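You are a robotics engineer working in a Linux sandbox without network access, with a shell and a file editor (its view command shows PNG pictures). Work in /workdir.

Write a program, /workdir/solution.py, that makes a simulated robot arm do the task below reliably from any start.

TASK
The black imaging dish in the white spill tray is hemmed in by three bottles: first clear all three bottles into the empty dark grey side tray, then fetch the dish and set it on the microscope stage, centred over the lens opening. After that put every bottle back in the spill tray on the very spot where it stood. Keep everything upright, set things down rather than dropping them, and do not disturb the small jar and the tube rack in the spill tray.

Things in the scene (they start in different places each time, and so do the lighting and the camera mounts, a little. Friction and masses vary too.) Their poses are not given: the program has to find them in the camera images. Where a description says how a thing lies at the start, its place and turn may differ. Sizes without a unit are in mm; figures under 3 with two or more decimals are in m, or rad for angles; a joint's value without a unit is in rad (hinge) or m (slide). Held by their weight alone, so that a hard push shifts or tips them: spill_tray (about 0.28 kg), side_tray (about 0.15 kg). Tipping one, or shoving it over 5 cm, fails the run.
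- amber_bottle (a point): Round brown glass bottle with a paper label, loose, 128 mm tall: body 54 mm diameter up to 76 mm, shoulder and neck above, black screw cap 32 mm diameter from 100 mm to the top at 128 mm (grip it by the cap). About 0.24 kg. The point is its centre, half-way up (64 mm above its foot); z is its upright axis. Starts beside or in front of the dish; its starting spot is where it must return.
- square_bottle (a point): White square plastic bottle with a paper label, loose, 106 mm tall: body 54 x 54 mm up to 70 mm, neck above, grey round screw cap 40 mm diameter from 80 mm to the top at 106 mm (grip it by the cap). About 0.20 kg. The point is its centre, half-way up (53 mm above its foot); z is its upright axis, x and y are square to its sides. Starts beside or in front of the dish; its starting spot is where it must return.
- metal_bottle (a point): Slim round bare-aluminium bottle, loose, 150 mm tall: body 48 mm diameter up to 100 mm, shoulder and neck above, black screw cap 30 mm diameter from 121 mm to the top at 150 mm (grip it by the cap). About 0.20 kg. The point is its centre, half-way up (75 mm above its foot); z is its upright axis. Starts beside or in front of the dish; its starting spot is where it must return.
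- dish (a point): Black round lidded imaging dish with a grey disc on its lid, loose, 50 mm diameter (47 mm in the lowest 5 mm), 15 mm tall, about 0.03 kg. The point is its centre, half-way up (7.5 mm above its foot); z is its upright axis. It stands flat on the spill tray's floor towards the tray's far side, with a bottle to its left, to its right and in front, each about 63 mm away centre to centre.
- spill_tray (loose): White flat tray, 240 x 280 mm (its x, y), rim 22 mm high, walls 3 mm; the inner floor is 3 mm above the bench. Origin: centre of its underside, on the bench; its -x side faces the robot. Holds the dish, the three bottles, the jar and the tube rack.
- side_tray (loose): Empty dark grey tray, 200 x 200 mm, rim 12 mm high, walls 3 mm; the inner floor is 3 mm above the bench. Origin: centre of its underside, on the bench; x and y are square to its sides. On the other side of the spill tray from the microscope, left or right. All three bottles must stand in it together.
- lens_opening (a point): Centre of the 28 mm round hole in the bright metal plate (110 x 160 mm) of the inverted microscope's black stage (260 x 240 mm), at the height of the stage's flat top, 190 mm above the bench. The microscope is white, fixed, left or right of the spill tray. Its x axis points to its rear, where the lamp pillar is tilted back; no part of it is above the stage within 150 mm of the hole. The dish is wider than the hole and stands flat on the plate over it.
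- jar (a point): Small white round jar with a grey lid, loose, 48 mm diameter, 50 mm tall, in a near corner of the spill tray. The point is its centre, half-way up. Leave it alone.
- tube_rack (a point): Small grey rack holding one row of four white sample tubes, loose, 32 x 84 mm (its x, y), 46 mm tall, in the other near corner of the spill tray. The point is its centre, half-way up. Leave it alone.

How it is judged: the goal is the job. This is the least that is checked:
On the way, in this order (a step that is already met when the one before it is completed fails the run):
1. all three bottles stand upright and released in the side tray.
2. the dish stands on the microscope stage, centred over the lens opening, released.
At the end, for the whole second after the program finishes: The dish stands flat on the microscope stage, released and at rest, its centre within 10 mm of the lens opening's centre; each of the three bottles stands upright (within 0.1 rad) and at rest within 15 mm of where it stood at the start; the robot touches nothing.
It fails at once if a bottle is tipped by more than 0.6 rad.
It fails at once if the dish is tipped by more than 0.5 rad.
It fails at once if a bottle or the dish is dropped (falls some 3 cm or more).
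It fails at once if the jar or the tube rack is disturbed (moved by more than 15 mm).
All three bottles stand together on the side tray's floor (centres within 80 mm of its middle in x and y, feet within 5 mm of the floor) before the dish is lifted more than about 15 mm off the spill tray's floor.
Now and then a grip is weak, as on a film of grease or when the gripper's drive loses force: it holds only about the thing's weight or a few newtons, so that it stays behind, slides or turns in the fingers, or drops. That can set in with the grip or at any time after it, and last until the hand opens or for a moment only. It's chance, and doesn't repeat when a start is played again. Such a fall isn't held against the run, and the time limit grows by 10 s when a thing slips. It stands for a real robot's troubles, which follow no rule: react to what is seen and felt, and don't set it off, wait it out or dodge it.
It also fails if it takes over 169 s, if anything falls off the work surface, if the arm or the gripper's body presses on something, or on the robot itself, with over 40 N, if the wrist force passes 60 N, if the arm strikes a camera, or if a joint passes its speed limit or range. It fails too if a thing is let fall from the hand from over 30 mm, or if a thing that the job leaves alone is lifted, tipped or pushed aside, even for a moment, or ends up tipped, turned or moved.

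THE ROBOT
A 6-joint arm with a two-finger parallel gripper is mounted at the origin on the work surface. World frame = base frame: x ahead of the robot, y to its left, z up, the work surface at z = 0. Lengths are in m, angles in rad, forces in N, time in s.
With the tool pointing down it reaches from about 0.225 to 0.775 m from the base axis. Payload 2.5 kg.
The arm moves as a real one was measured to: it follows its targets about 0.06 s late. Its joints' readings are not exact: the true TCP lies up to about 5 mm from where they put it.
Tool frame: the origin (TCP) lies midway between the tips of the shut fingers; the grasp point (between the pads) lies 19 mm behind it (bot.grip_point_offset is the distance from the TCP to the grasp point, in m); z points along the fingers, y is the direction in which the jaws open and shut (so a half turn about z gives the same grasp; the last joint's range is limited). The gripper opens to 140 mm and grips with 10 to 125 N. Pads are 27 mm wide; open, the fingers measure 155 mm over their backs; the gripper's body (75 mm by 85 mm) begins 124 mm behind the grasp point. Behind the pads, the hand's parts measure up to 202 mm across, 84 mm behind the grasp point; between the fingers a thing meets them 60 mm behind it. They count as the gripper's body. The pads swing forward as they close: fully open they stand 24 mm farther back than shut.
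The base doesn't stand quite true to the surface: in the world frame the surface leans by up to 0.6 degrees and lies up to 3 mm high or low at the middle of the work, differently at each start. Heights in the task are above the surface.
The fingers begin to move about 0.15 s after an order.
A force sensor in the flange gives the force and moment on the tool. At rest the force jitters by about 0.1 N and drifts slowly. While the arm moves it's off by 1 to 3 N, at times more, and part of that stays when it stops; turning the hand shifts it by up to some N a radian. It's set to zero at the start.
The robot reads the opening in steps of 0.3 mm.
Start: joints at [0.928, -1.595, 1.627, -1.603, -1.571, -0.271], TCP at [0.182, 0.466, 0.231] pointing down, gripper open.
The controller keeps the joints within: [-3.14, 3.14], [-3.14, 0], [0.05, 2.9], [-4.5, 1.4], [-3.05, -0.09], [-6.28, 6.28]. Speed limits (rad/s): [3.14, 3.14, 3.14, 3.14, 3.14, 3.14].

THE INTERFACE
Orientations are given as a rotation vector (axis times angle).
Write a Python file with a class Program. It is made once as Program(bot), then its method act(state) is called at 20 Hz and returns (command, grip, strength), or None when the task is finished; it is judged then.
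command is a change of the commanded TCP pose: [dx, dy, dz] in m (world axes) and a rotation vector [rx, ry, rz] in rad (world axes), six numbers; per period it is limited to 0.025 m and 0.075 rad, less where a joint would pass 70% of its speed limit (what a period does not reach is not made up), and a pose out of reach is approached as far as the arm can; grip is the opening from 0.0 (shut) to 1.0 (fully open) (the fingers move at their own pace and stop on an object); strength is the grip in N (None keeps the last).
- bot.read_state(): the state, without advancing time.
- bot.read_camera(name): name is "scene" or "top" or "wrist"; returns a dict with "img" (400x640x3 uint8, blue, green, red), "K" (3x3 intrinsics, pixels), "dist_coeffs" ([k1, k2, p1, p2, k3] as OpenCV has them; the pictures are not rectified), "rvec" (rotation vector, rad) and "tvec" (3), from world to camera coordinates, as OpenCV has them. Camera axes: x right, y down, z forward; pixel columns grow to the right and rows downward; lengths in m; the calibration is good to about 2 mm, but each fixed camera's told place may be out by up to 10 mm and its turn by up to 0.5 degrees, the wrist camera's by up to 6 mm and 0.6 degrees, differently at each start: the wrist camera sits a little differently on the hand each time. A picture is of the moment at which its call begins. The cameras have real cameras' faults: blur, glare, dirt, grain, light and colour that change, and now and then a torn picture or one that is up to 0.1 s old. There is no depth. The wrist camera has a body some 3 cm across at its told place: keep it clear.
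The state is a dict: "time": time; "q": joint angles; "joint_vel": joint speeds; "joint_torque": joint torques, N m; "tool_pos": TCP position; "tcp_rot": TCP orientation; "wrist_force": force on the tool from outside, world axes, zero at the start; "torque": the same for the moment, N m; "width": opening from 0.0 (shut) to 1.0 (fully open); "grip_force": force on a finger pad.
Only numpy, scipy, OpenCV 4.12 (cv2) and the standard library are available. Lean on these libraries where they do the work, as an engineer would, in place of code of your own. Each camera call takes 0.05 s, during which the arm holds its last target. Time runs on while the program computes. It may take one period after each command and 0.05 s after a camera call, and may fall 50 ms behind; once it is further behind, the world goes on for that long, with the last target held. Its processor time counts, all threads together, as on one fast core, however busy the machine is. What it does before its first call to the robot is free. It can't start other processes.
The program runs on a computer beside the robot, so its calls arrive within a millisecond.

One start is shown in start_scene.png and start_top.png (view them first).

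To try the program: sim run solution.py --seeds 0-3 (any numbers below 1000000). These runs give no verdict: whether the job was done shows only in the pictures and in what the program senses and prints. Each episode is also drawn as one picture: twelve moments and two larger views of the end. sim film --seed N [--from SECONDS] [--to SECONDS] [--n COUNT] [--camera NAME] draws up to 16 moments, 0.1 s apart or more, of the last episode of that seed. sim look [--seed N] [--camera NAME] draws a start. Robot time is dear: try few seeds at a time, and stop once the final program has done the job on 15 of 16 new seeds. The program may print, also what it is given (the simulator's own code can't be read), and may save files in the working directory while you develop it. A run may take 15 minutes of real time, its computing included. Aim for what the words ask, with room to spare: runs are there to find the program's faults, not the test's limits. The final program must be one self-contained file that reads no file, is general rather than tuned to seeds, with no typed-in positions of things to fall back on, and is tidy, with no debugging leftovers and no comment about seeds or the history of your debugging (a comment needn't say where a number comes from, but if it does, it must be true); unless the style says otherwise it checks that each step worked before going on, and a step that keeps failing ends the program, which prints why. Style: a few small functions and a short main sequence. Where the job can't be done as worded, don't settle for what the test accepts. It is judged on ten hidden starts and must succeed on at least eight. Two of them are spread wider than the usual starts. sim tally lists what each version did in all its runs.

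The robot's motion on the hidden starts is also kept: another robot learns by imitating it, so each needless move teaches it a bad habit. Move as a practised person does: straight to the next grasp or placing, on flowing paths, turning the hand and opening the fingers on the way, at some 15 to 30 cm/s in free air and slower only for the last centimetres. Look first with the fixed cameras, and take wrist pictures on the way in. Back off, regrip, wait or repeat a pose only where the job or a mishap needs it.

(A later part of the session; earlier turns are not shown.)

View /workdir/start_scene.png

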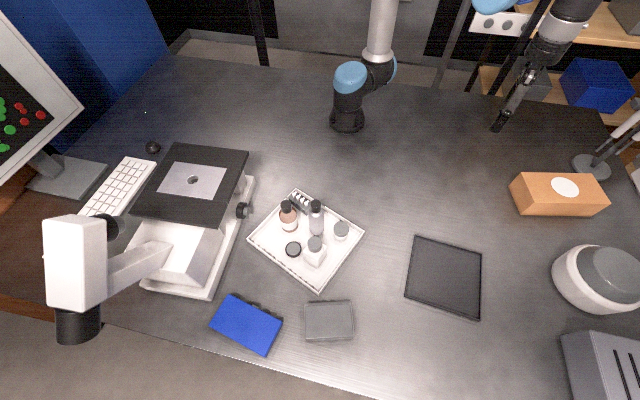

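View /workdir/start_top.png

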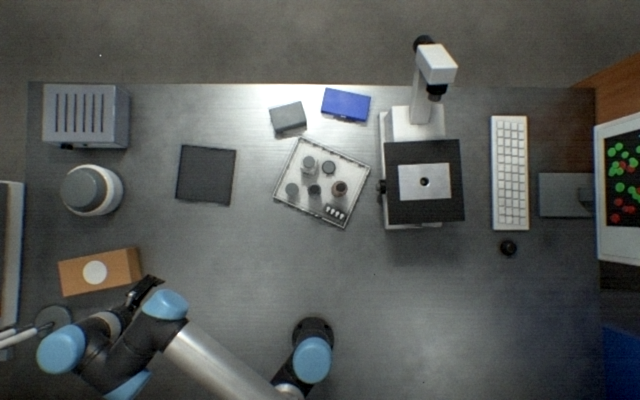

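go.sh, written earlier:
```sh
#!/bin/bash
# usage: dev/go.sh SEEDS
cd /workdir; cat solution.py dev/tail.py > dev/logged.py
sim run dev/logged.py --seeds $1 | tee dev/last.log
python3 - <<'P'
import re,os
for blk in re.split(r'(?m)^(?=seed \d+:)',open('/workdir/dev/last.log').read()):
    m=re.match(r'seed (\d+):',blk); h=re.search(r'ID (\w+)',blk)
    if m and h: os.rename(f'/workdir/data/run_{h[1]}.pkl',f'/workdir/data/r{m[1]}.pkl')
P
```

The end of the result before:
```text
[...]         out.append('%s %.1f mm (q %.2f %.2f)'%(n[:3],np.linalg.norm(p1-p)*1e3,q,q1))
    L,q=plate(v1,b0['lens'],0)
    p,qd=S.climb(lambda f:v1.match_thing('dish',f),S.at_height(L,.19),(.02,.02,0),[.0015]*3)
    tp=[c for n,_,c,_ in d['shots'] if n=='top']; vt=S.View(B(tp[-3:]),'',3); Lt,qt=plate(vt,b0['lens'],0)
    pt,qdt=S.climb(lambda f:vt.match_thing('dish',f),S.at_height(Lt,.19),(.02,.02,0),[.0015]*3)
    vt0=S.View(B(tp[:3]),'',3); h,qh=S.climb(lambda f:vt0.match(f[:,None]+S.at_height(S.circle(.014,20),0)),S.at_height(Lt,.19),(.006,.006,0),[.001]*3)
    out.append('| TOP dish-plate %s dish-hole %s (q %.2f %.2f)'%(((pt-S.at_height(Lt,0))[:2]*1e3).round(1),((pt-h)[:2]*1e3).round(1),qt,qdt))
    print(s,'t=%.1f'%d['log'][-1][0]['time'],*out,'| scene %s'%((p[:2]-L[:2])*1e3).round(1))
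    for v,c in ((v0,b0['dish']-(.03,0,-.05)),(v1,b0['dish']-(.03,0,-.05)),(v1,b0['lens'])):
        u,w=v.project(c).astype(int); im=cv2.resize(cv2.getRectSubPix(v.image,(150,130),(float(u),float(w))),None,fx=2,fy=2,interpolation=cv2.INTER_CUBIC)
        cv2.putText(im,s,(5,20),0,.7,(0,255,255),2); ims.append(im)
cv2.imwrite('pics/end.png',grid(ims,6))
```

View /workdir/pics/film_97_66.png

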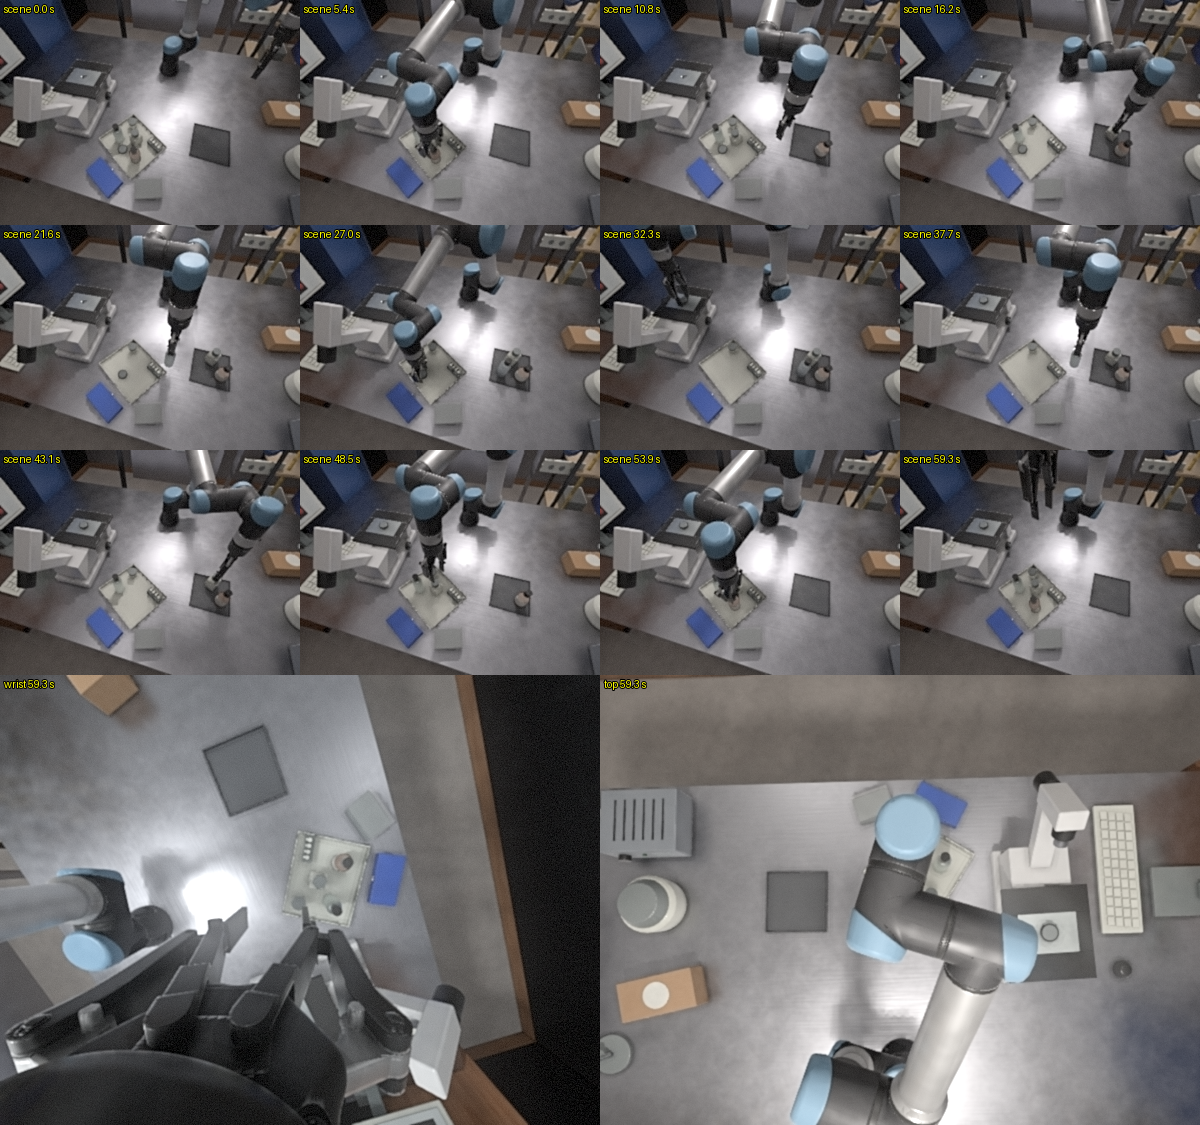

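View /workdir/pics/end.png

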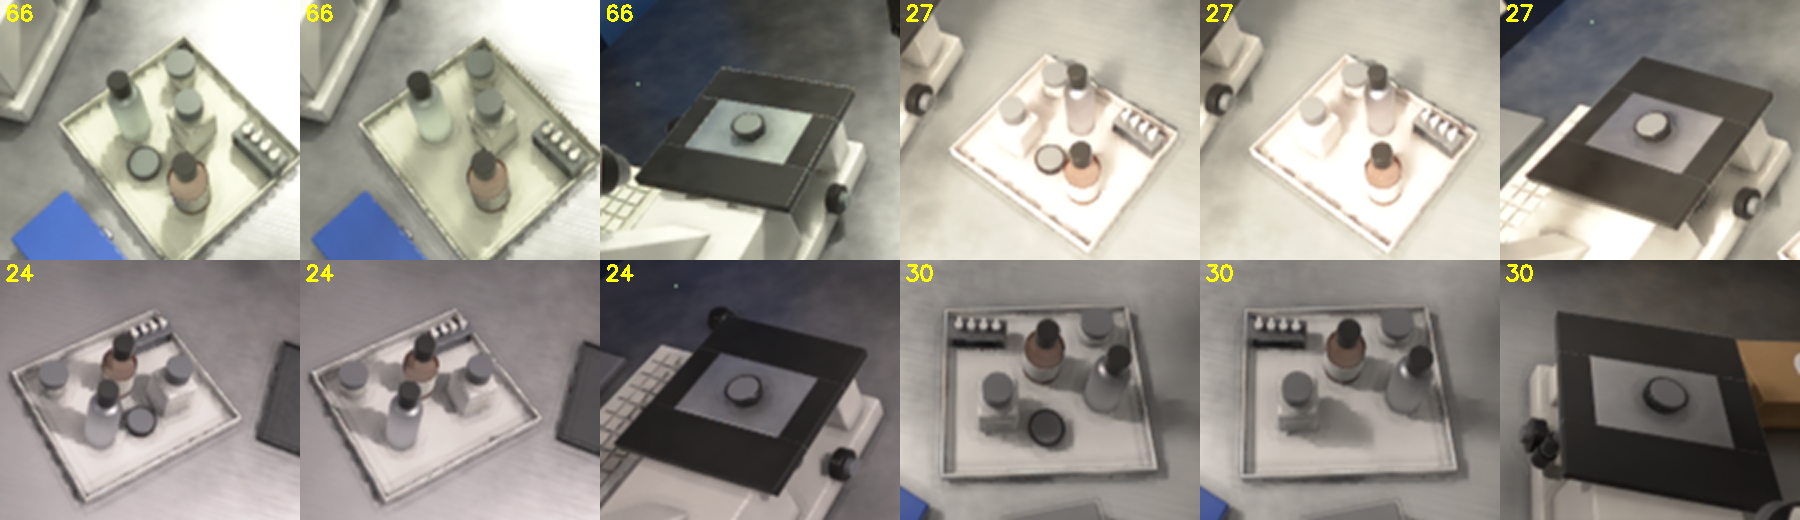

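```bash
cd /workdir && cat dev/i2.py; echo ------; cat dev/inject.py; echo -----; cat dev/tail.py
```

```text

# ---- fault injection for testing the recovery paths (development only)
import os as _os
_PL=Program
class Program(_PL):
    n=0; was=False; t0=None; done=None; mode=None
    def act(s, st):
        if s.done and "behind" in s.done and st["time"]<s.done["behind"]+1 and s.was: st=dict(st,grip_force=25.)
        r=_PL.act(s,st)
        if r is None: return r
        if s.done is None: s.done={}
        g=r[1]==0
        if g and not s.was: s.n+=1; s.p0=st['tool_pos'].copy()
        s.was=g
        if g and st['grip_force']>10: s.w=st['width']
        d=st['tool_pos']-s.p0 if g else np.zeros(3); lat=np.hypot(d[0],d[1])
        for key,(n,cond,dur) in PLAN.items():
            if s.n==n and key not in s.done and g and cond(lat,d[2],st): s.done[key]=st['time']; print('inject',key,round(st['time'],2))
            if key in s.done and st['time']<s.done[key]+dur and g: return r[0],s.w+.02,r[2]
        return r
PLAN={'behind':(1,lambda l,z,st:st['grip_force']>10,.55),'dish':(5,lambda l,z,st:l>.04 and z>.09,.25)}
------

# ---- fault injection for testing the recovery paths (development only)
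import os as _os
_PL=Program
class Program(_PL):
    n=0; was=False; t0=None; done=None; mode=None
    def act(s, st):
        r=_PL.act(s,st)
        if r is None: return r
        if s.done is None: s.done={}
        g=r[1]==0
        if g and not s.was: s.n+=1; s.p0=st['tool_pos'].copy()
        s.was=g
        if g and st['grip_force']>10: s.w=st['width']
        d=st['tool_pos']-s.p0 if g else np.zeros(3); lat=np.hypot(d[0],d[1])
        for key,(n,cond,dur) in PLAN.items():
            if s.n==n and key not in s.done and g and cond(lat,d[2],st): s.done[key]=st['time']; print('inject',key,round(st['time'],2))
            if key in s.done and st['time']<s.done[key]+dur and g: return r[0],s.w+.02,r[2]
        return r
-----


# ---- development logging
import pickle as _pk, hashlib as _h, sys as _sys
_F=[]; _pend=[]; _BENCH=[]
def _rec(*x):
    _pend.append(x)
    if _F:
        for r in _pend: _pk.dump(r,_F[0])
        _F[0].flush(); _pend.clear()
class _Bot:
    def __init__(s, bot): s.b=bot
    def read_state(s): return s.b.read_state()
    def read_camera(s, n):
        st=s.b.read_state(); c=s.b.read_camera(n)
        if n=='top' and not _F:
            i=_h.md5(np.array(c['tvec']).tobytes()).hexdigest()[:6]; print('ID',i)
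            _F.append(open('/workdir/data/run_%s.pkl'%i,'wb'))
        f=_sys._getframe(1); names=[]
        while f and len(names)<7: names.append(f.f_code.co_name); f=f.f_back
        _rec('shot',n,st,c,names); return c
_init=Bench.__init__
def _bi(s,*a): _init(s,*a); _BENCH.append(s)
Bench.__init__=_bi
_climb=climb
def climb(score,start,*a,**k):
    r=_climb(score,start,*a,**k); f=_sys._getframe(1)
    _rec('fit',_T[0],f.f_code.co_name,f.f_locals.get('name'),np.array(start,float),r[0].copy(),float(r[1]),f.f_back.f_code.co_name)
    return r
_T=[0]
_P=Program
class Program:
    def __init__(s, bot):
        s.b=_Bot(bot); s.p=_P(s.b)
    def act(s, st):
        _T[0]=st['time']
        r=s.p.act(st); b=_BENCH[0] if _BENCH else None
        _rec('log',st,r,s.p.arm.sent.copy(),b and {k:v.copy() for k,v in dict(b.feet,lens=b.lens).items()})
        if r is None:
            s.k=getattr(s,'k',0)+1
            if s.k<=36: return (np.array([0,0,.012,0,0,0]) if s.k<=10 else np.array([-.008,0,.008,0,0,0])*(s.k<=32),s.p.arm.opening/.14,25)
            for n in ('top','scene'):
                for _ in range(3): s.b.read_camera(n)
        return r
```

```bash
cd /workdir && cat dev/inject.py > dev/i3.py && cat >> dev/i3.py <<'P'
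class _Any:
    def __eq__(s,o): return o>=4
PLAN={'dish':(_Any(),lambda l,z,st:l>.03 and st['width']>.33,.25)}
P
dev/go.sh 15,16 dev/i3.py && python3 dev/ev.py 15 16
```

```text
seed 15: ran (61.08 s, 0.78 s of it while the program computed)
  peaks (forces smoothed over 0.04 s; joint_speed as a share of its limit): {'wrist_N': 20.03, 'joint_speed': 0.26}
  printed:
    ID 46d3e9
      9.7 s: the square bottle is seen 2 mm from its spot
     16.8 s: the amber bottle is seen 1 mm from its spot
     22.9 s: the metal bottle is seen 0 mm from its spot
    inject dish 27.07
     27.5 s: the dish slipped out of the fingers
     36.3 s: the dish is seen 1 mm from its spot
     44.1 s: the metal bottle is seen 1 mm from its spot
     50.6 s: the amber bottle is seen 1 mm from its spot
     57.2 s: the square bottle is seen 2 mm from its spot
seed 16: ran (58.67 s, 0.67 s of it while the program computed)
  peaks (forces smoothed over 0.04 s; joint_speed as a share of its limit): {'wrist_N': 26.81, 'joint_speed': 0.24}
  printed:
    ID 0f11f2
      8.7 s: the square bottle is seen 1 mm from its spot
     15.3 s: the amber bottle is seen 2 mm from its spot
     22.0 s: the metal bottle is seen 2 mm from its spot
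    inject dish 26.17
     26.6 s: the dish slipped out of the fingers
     34.0 s: the dish is seen 3 mm from its spot
     41.6 s: the metal bottle is seen 2 mm from its spot
     48.2 s: the amber bottle is seen 2 mm from its spot
     54.8 s: the square bottle is seen 2 mm from its spot
seed 15 drawn, picture: /workdir/pics/film_99_15.png
seed 16 drawn, picture: /workdir/pics/film_99_16.png
2 run
15 t=59.5 amb 1.1 mm (q 0.73 0.73) squ 0.9 mm (q 0.81 0.79) met 1.0 mm (q 0.79 0.79) | TOP dish-plate [-1.5  0.8] dish-hole [-1.2  2.7] (q 0.95 0.89) | scene [-2.5  1.4]
16 t=57.1 amb 1.5 mm (q 0.70 0.71) squ 0.8 mm (q 0.62 0.56) met 1.9 mm (q 0.43 0.45) | TOP dish-plate [1.5 2.6] dish-hole [1.5 2.6] (q 0.94 0.60) | scene [3.6 2.8]
```

```bash
cd /workdir && md5sum solution.py && sim run solution.py --seeds 100-103 | tee dev/final1.log; sim tally | tail -2
```

```text
bd8a9d28b59d50fa3f318e734ab3edce  solution.py
seed 100: ran (54.97 s, 0.82 s of it while the program computed)
  peaks (forces smoothed over 0.04 s; joint_speed as a share of its limit): {'wrist_N': 26.4, 'joint_speed': 0.27}
  printed:
      9.6 s: the metal bottle is seen 1 mm from its spot
     16.5 s: the square bottle is seen 1 mm from its spot
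     23.6 s: the amber bottle is seen 1 mm from its spot
     31.3 s: the dish is seen 1 mm from its spot
     39.3 s: the amber bottle is seen 0 mm from its spot
     46.3 s: the square bottle is seen 1 mm from its spot
     53.2 s: the metal bottle is seen 1 mm from its spot
seed 101: ran (52.59 s, 0.79 s of it while the program computed)
  peaks (forces smoothed over 0.04 s; joint_speed as a share of its limit): {'wrist_N': 20.97, 'joint_speed': 0.29}
  printed:
      8.6 s: the metal bottle is seen 1 mm from its spot
     15.4 s: the amber bottle is seen 1 mm from its spot
     22.2 s: the square bottle is seen 1 mm from its spot
     29.7 s: the dish is seen 2 mm from its spot
     37.5 s: the square bottle is seen 0 mm from its spot
     44.3 s: the amber bottle is seen 3 mm from its spot
     50.8 s: the metal bottle is seen 0 mm from its spot
seed 102: ran (53.1 s, 0.7 s of it while the program computed)
  peaks (forces smoothed over 0.04 s; joint_speed as a share of its limit): {'wrist_N': 22.9, 'joint_speed': 0.28}
  printed:
      9.4 s: the amber bottle is seen 1 mm from its spot
     15.9 s: the metal bottle is seen 2 mm from its spot
     22.8 s: the square bottle is seen 1 mm from its spot
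     30.3 s: the dish is seen 1 mm from its spot
     38.1 s: the square bottle is seen 0 mm from its spot
     44.8 s: the metal bottle is seen 1 mm from its spot
     51.3 s: the amber bottle is seen 1 mm from its spot
seed 103: ran (52.25 s, 0.75 s of it while the program computed)
  peaks (forces smoothed over 0.04 s; joint_speed as a share of its limit): {'wrist_N': 17.49, 'joint_speed': 0.24}
  printed:
      9.2 s: the square bottle is seen 2 mm from its spot
     15.7 s: the amber bottle is seen 1 mm from its spot
     22.3 s: the metal bottle is seen 0 mm from its spot
     30.1 s: the dish is seen 2 mm from its spot
     37.5 s: the metal bottle is seen 1 mm from its spot
     44.0 s: the amber bottle is seen 1 mm from its spot
     50.5 s: the square bottle is seen 0 mm from its spot
seed 100 drawn, picture: /workdir/pics/film_103_100.png
seed 101 drawn, picture: /workdir/pics/film_103_101.png
seed 102 drawn, picture: /workdir/pics/film_103_102.png
seed 103 drawn, picture: /workdir/pics/film_103_103.png
4 run
version 10, dev/logged.py: 2 runs, on seeds 15-16; peak wrist force 27 N, highest fall 120 mm, largest shift of a thing to be left alone 2 mm
version 11, solution.py as it stands: 4 runs, on seeds 100-103; peak wrist force 26 N, highest fall 0 mm, largest shift of a thing to be left alone 3 mm
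```

```bash
cd /workdir && cat > dev/sheet.py <<'P'
import sys,glob,cv2,numpy as np
rows=[]
for s in sys.argv[1:]:
    f=sorted(glob.glob(f'pics/film_*_{s}.png'),key=lambda p:int(p.split('_')[1]))[-1]; im=cv2.imread(f)
    t=lambda k: cv2.resize(im[k//4*225:k//4*225+225,k%4*300:k%4*300+300],(450,338),interpolation=cv2.INTER_CUBIC)
    r=np.hstack([t(0),t(6),t(11),cv2.resize(im[675:,:600],(450,338))]); cv2.putText(r,s,(5,45),0,.9,(0,255,255),2); rows.append(r)
cv2.imwrite('pics/sheet.png',np.vstack(rows))
P
python3 dev/sheet.py 100 101 102 103; sim run solution.py --seeds 104-107 | tee dev/final2.log; sim tally | tail -1
```

View /workdir/pics/sheet.png

```text
seed 104: ran (56.62 s, 1.02 s of it while the program computed)
  peaks (forces smoothed over 0.04 s; joint_speed as a share of its limit): {'wrist_N': 22.86, 'joint_speed': 0.27}
  printed:
     10.1 s: the square bottle is seen 0 mm from its spot
     17.1 s: the amber bottle is seen 2 mm from its spot
     24.4 s: the metal bottle is seen 1 mm from its spot
     32.4 s: the dish is seen 1 mm from its spot
     40.9 s: the metal bottle is seen 0 mm from its spot
     48.0 s: the amber bottle is seen 2 mm from its spot
     54.8 s: the square bottle is seen 1 mm from its spot
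seed 105: ran (53.92 s, 0.57 s of it while the program computed)
  peaks (forces smoothed over 0.04 s; joint_speed as a share of its limit): {'wrist_N': 22.7, 'joint_speed': 0.28}
  printed:
      9.3 s: the square bottle is seen 0 mm from its spot
     16.2 s: the amber bottle is seen 3 mm from its spot
     23.1 s: the metal bottle is seen 1 mm from its spot
     30.4 s: the dish is seen 1 mm from its spot
     38.4 s: the metal bottle is seen 1 mm from its spot
     45.4 s: the amber bottle is seen 2 mm from its spot
     52.1 s: the square bottle is seen 2 mm from its spot
seed 106: ran (53.22 s, 0.87 s of it while the program computed)
  peaks (forces smoothed over 0.04 s; joint_speed as a share of its limit): {'wrist_N': 19.43, 'joint_speed': 0.22}
  printed:
      9.0 s: the amber bottle is seen 3 mm from its spot
     15.7 s: the metal bottle is seen 1 mm from its spot
     22.6 s: the square bottle is seen 0 mm from its spot
     30.2 s: the dish is seen 1 mm from its spot
     37.9 s: the square bottle is seen 1 mm from its spot
     44.9 s: the metal bottle is seen 1 mm from its spot
     51.4 s: the amber bottle is seen 1 mm from its spot
seed 107: ran (54.11 s, 0.96 s of it while the program computed)
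  peaks (forces smoothed over 0.04 s; joint_speed as a share of its limit): {'wrist_N': 20.63, 'joint_speed': 0.24}
  printed:
      9.8 s: the metal bottle is seen 1 mm from its spot
     16.5 s: the square bottle is seen 1 mm from its spot
     23.4 s: the amber bottle is seen 0 mm from its spot
     30.9 s: the dish is seen 1 mm from its spot
     38.7 s: the amber bottle is seen 2 mm from its spot
     45.7 s: the square bottle is seen 1 mm from its spot
     52.3 s: the metal bottle is seen 1 mm from its spot
seed 104 drawn, picture: /workdir/pics/film_107_104.png
seed 105 drawn, picture: /workdir/pics/film_107_105.png
seed 106 drawn, picture: /workdir/pics/film_107_106.png
seed 107 drawn, picture: /workdir/pics/film_107_107.png
4 run
version 11, solution.py as it stands: 8 runs, on seeds 100-107; peak wrist force 26 N, highest fall 0 mm, largest shift of a thing to be left alone 3 mm
```

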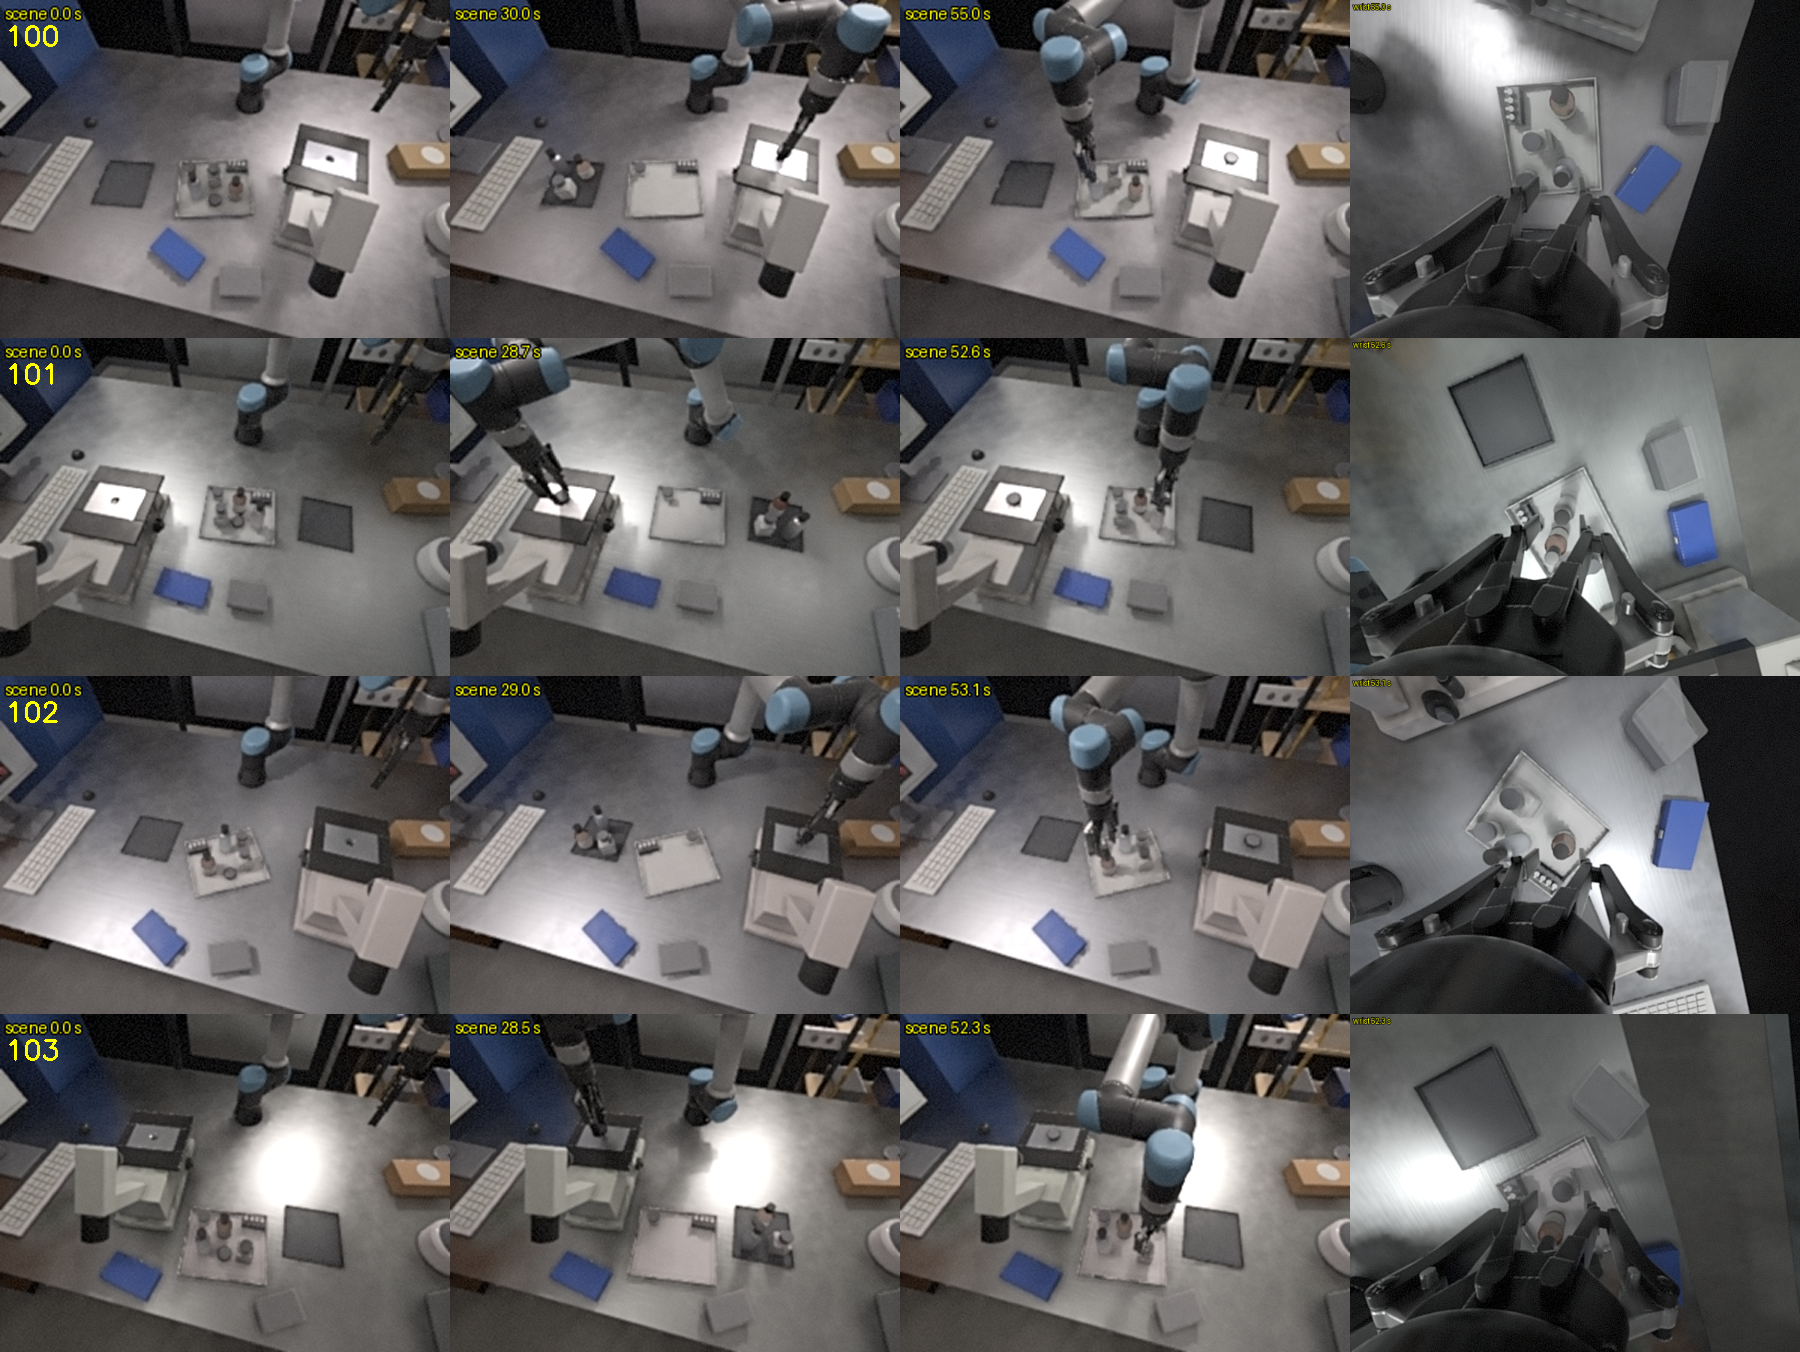

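```bash
cd /workdir && sim run solution.py --seeds 108-111 | tee dev/final3.log; sim tally | tail -1; python3 dev/sheet.py 104 105 106 107
```

View /workdir/pics/sheet.png

```text
seed 108: ran (59.95 s, 0.9 s of it while the program computed)
  peaks (forces smoothed over 0.04 s; joint_speed as a share of its limit): {'wrist_N': 19.19, 'joint_speed': 0.23}
  printed:
      9.9 s: the metal bottle is seen 2 mm from its spot
     17.9 s: the square bottle is seen 1 mm from its spot
     26.2 s: the amber bottle is seen 1 mm from its spot
     33.5 s: the dish is seen 0 mm from its spot
     42.2 s: the amber bottle is seen 2 mm from its spot
     50.4 s: the square bottle is seen 1 mm from its spot
     58.1 s: the metal bottle is seen 1 mm from its spot
seed 109: ran (52.81 s, 0.81 s of it while the program computed)
  peaks (forces smoothed over 0.04 s; joint_speed as a share of its limit): {'wrist_N': 20.42, 'joint_speed': 0.33}
  printed:
      9.2 s: the amber bottle is seen 1 mm from its spot
     15.5 s: the metal bottle is seen 3 mm from its spot
     22.6 s: the square bottle is seen 1 mm from its spot
     29.8 s: the dish is seen 1 mm from its spot
     37.8 s: the square bottle is seen 1 mm from its spot
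     44.2 s: the metal bottle is seen 2 mm from its spot
     51.0 s: the amber bottle is seen 1 mm from its spot
seed 110: ran (57.54 s, 0.94 s of it while the program computed)
  peaks (forces smoothed over 0.04 s; joint_speed as a share of its limit): {'wrist_N': 16.86, 'joint_speed': 0.25}
  printed:
     10.1 s: the amber bottle is seen 3 mm from its spot
     17.2 s: the metal bottle is seen 1 mm from its spot
     24.8 s: the square bottle is seen 1 mm from its spot
     32.5 s: the dish is seen 2 mm from its spot
     41.0 s: the square bottle is seen 0 mm from its spot
     48.3 s: the metal bottle is seen 0 mm from its spot
     55.7 s: the amber bottle is seen 3 mm from its spot
seed 111: ran (53.88 s, 0.93 s of it while the program computed)
  peaks (forces smoothed over 0.04 s; joint_speed as a share of its limit): {'wrist_N': 19.55, 'joint_speed': 0.28}
  printed:
      9.5 s: the amber bottle is seen 1 mm from its spot
     16.2 s: the metal bottle is seen 1 mm from its spot
     23.0 s: the square bottle is seen 1 mm from its spot
     30.6 s: the dish is seen 1 mm from its spot
     38.6 s: the square bottle is seen 1 mm from its spot
     45.6 s: the metal bottle is seen 2 mm from its spot
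     52.1 s: the amber bottle is seen 1 mm from its spot
seed 108 drawn, picture: /workdir/pics/film_111_108.png
seed 109 drawn, picture: /workdir/pics/film_111_109.png
seed 110 drawn, picture: /workdir/pics/film_111_110.png
seed 111 drawn, picture: /workdir/pics/film_111_111.png
4 run
version 11, solution.py as it stands: 12 runs, on seeds 100-111; peak wrist force 26 N, highest fall 0 mm, largest shift of a thing to be left alone 3 mm
```

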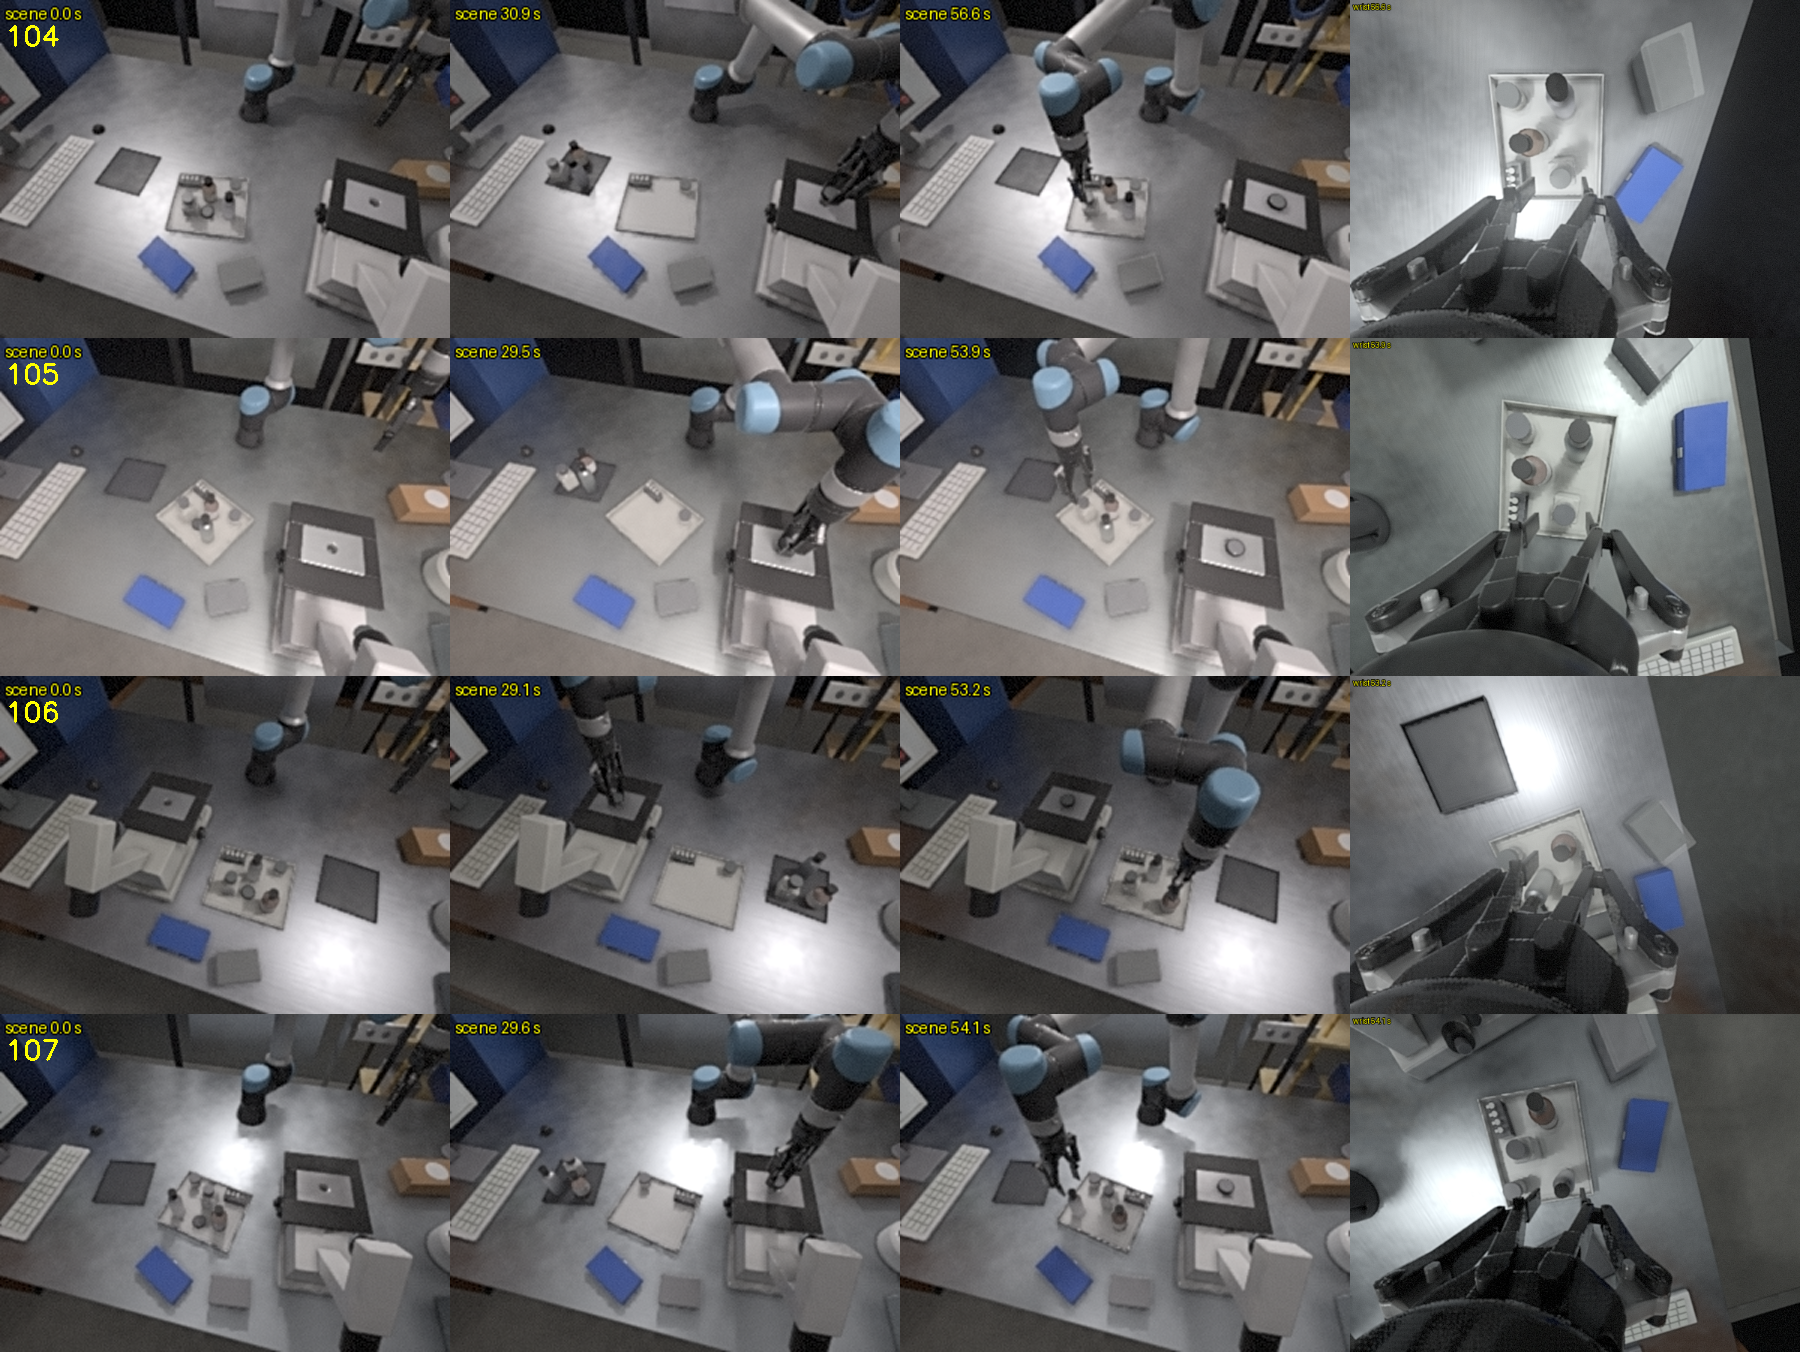

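```bash
cd /workdir && sim run solution.py --seeds 112-115 | tee dev/final4.log; sim tally | tail -1; python3 dev/sheet.py 112 113 114 115; mv pics/sheet.png pics/sheet2.png; python3 dev/sheet.py 108 109 110 111
```

View /workdir/pics/sheet.png

View /workdir/pics/sheet2.png

```text
seed 112: ran (64.45 s, 1.15 s of it while the program computed)
  peaks (forces smoothed over 0.04 s; joint_speed as a share of its limit): {'wrist_N': 22.02, 'joint_speed': 0.3}
  printed:
      9.6 s: the amber bottle is seen 1 mm from its spot
     16.2 s: the metal bottle is seen 1 mm from its spot
     23.4 s: the square bottle is seen 1 mm from its spot
     27.9 s: the grip on the dish is weak; setting it down to grip it afresh
     34.8 s: the grip on the dish is weak; setting it down to grip it afresh
     40.6 s: the dish is seen 2 mm from its spot
     48.6 s: the square bottle is seen 1 mm from its spot
     55.6 s: the metal bottle is seen 1 mm from its spot
     62.6 s: the amber bottle is seen 2 mm from its spot
seed 113: ran (50.87 s, 0.67 s of it while the program computed)
  peaks (forces smoothed over 0.04 s; joint_speed as a share of its limit): {'wrist_N': 16.3, 'joint_speed': 0.27}
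  printed:
      9.3 s: the square bottle is seen 1 mm from its spot
     15.7 s: the metal bottle is seen 1 mm from its spot
     22.2 s: the amber bottle is seen 0 mm from its spot
     29.1 s: the dish is seen 0 mm from its spot
     36.3 s: the amber bottle is seen 2 mm from its spot
     42.8 s: the metal bottle is seen 1 mm from its spot
     49.1 s: the square bottle is seen 1 mm from its spot
seed 114: ran (51.45 s, 0.65 s of it while the program computed)
  peaks (forces smoothed over 0.04 s; joint_speed as a share of its limit): {'wrist_N': 20.89, 'joint_speed': 0.43}
  printed:
      8.9 s: the amber bottle is seen 2 mm from its spot
     15.4 s: the metal bottle is seen 1 mm from its spot
     22.3 s: the square bottle is seen 0 mm from its spot
     29.4 s: the dish is seen 2 mm from its spot
     36.8 s: the square bottle is seen 0 mm from its spot
     43.4 s: the metal bottle is seen 1 mm from its spot
     49.6 s: the amber bottle is seen 1 mm from its spot
seed 115: ran (53.94 s, 0.59 s of it while the program computed)
  peaks (forces smoothed over 0.04 s; joint_speed as a share of its limit): {'wrist_N': 22.15, 'joint_speed': 0.24}
  printed:
      9.5 s: the square bottle is seen 1 mm from its spot
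     16.9 s: the amber bottle is seen 1 mm from its spot
     23.1 s: the metal bottle is seen 1 mm from its spot
     30.8 s: the dish is seen 1 mm from its spot
     38.1 s: the metal bottle is seen 1 mm from its spot
     45.0 s: the amber bottle is seen 2 mm from its spot
     52.1 s: the square bottle is seen 1 mm from its spot
seed 112 drawn, picture: /workdir/pics/film_115_112.png
seed 113 drawn, picture: /workdir/pics/film_115_113.png
seed 114 drawn, picture: /workdir/pics/film_115_114.png
seed 115 drawn, picture: /workdir/pics/film_115_115.png
4 run
version 11, solution.py as it stands: 16 runs, on seeds 100-115; peak wrist force 26 N, highest fall 0 mm, largest shift of a thing to be left alone 3 mm
```

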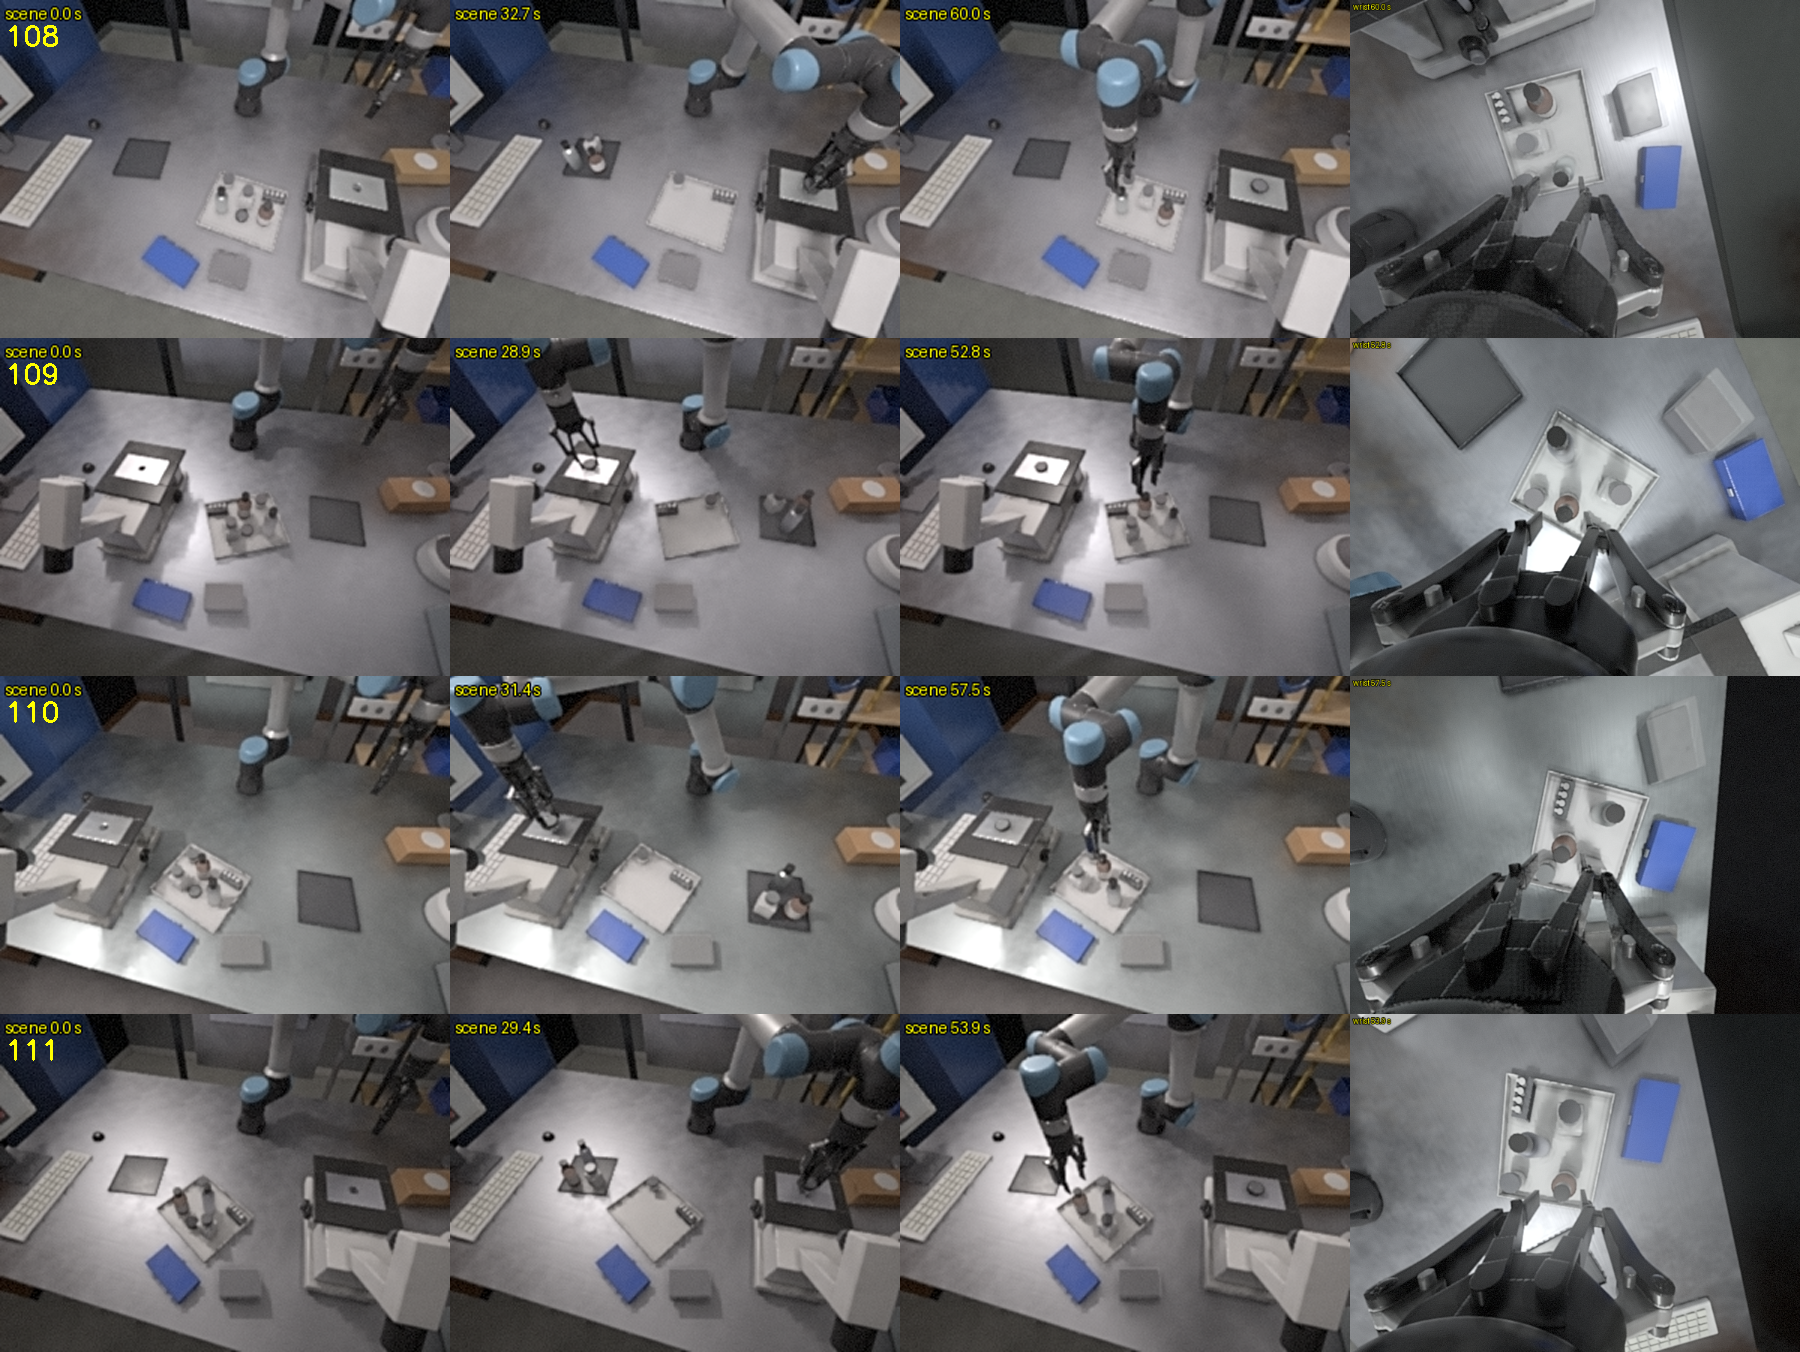

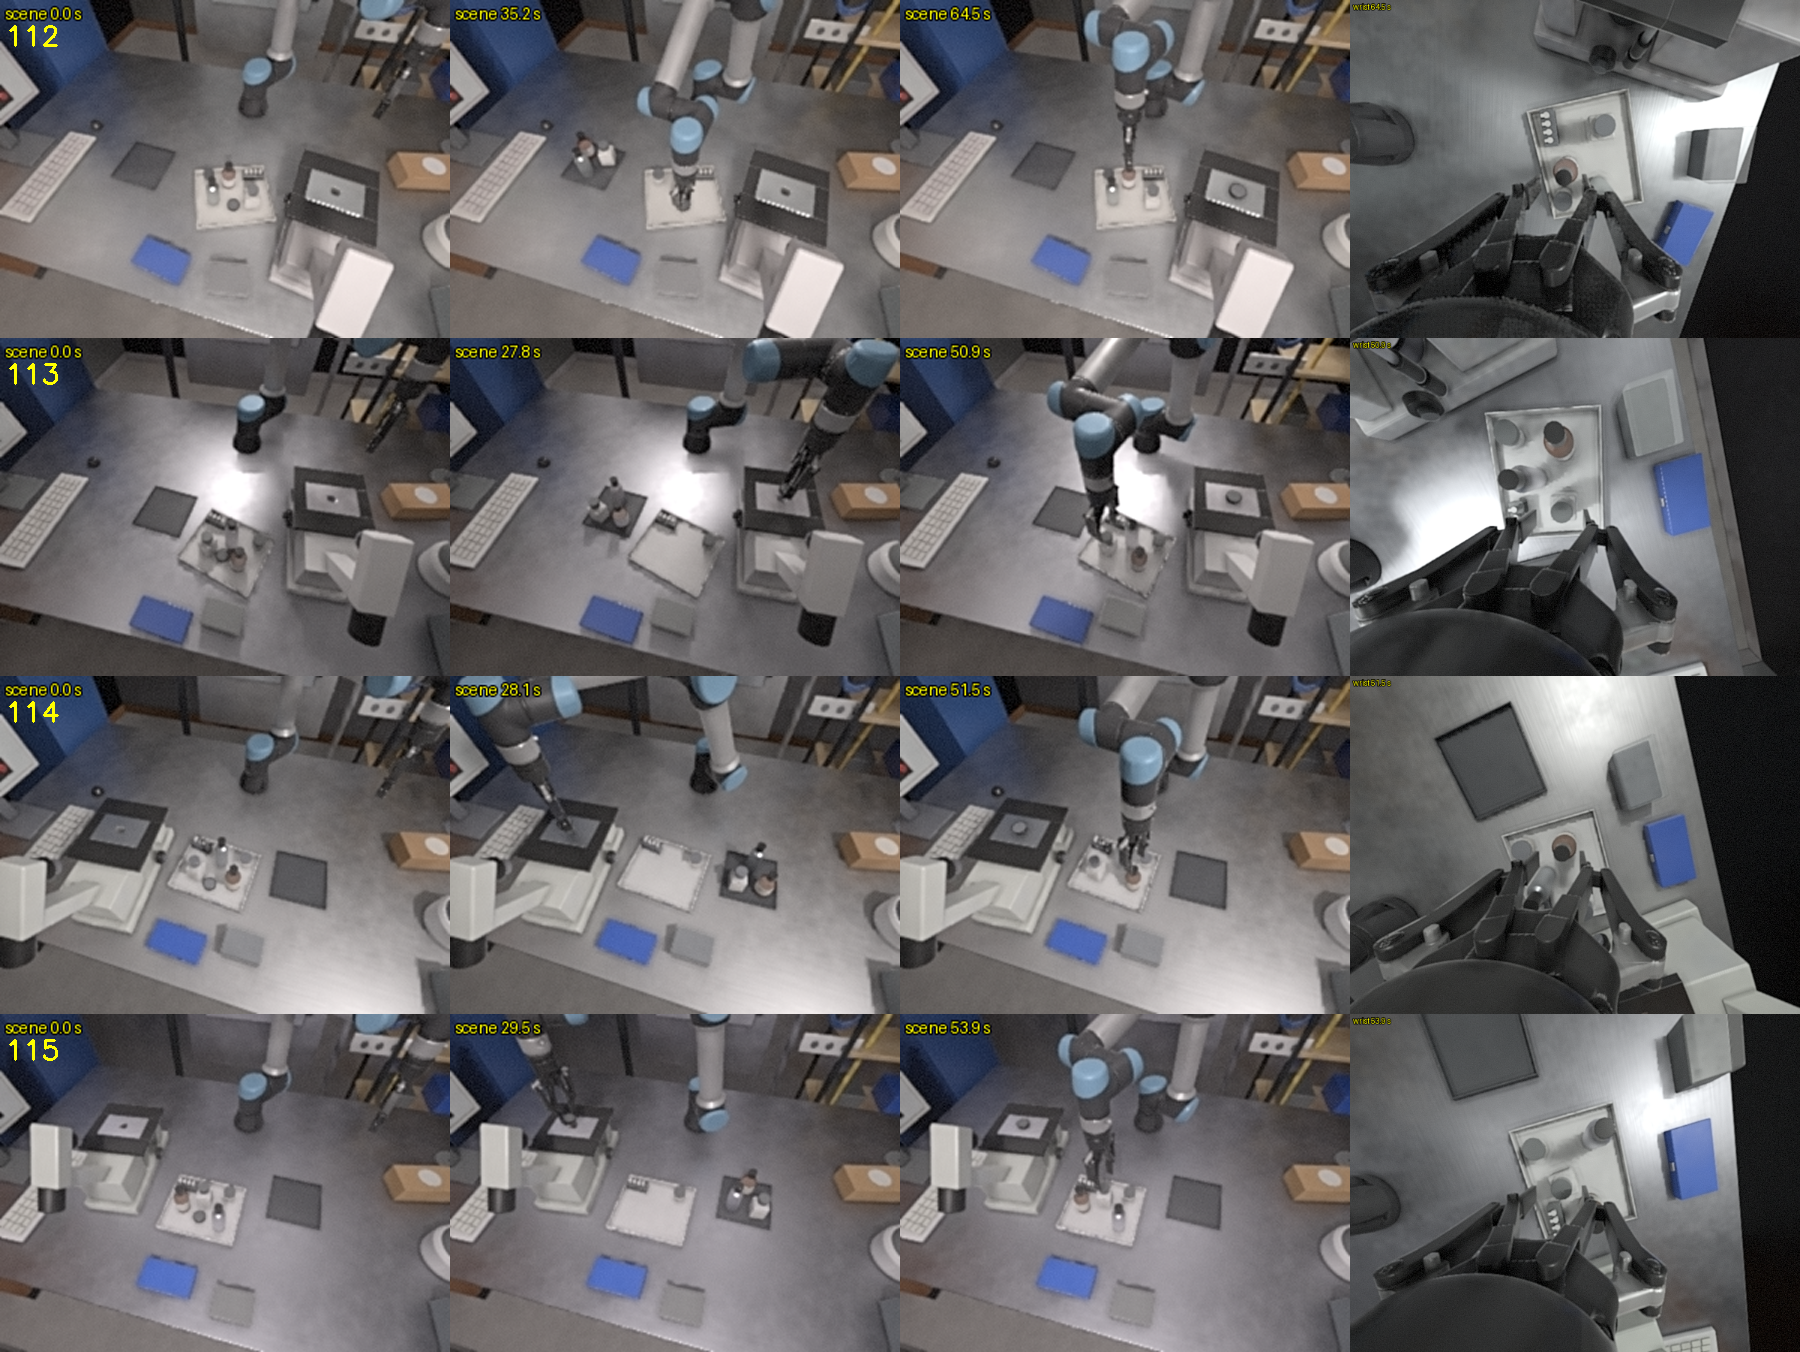

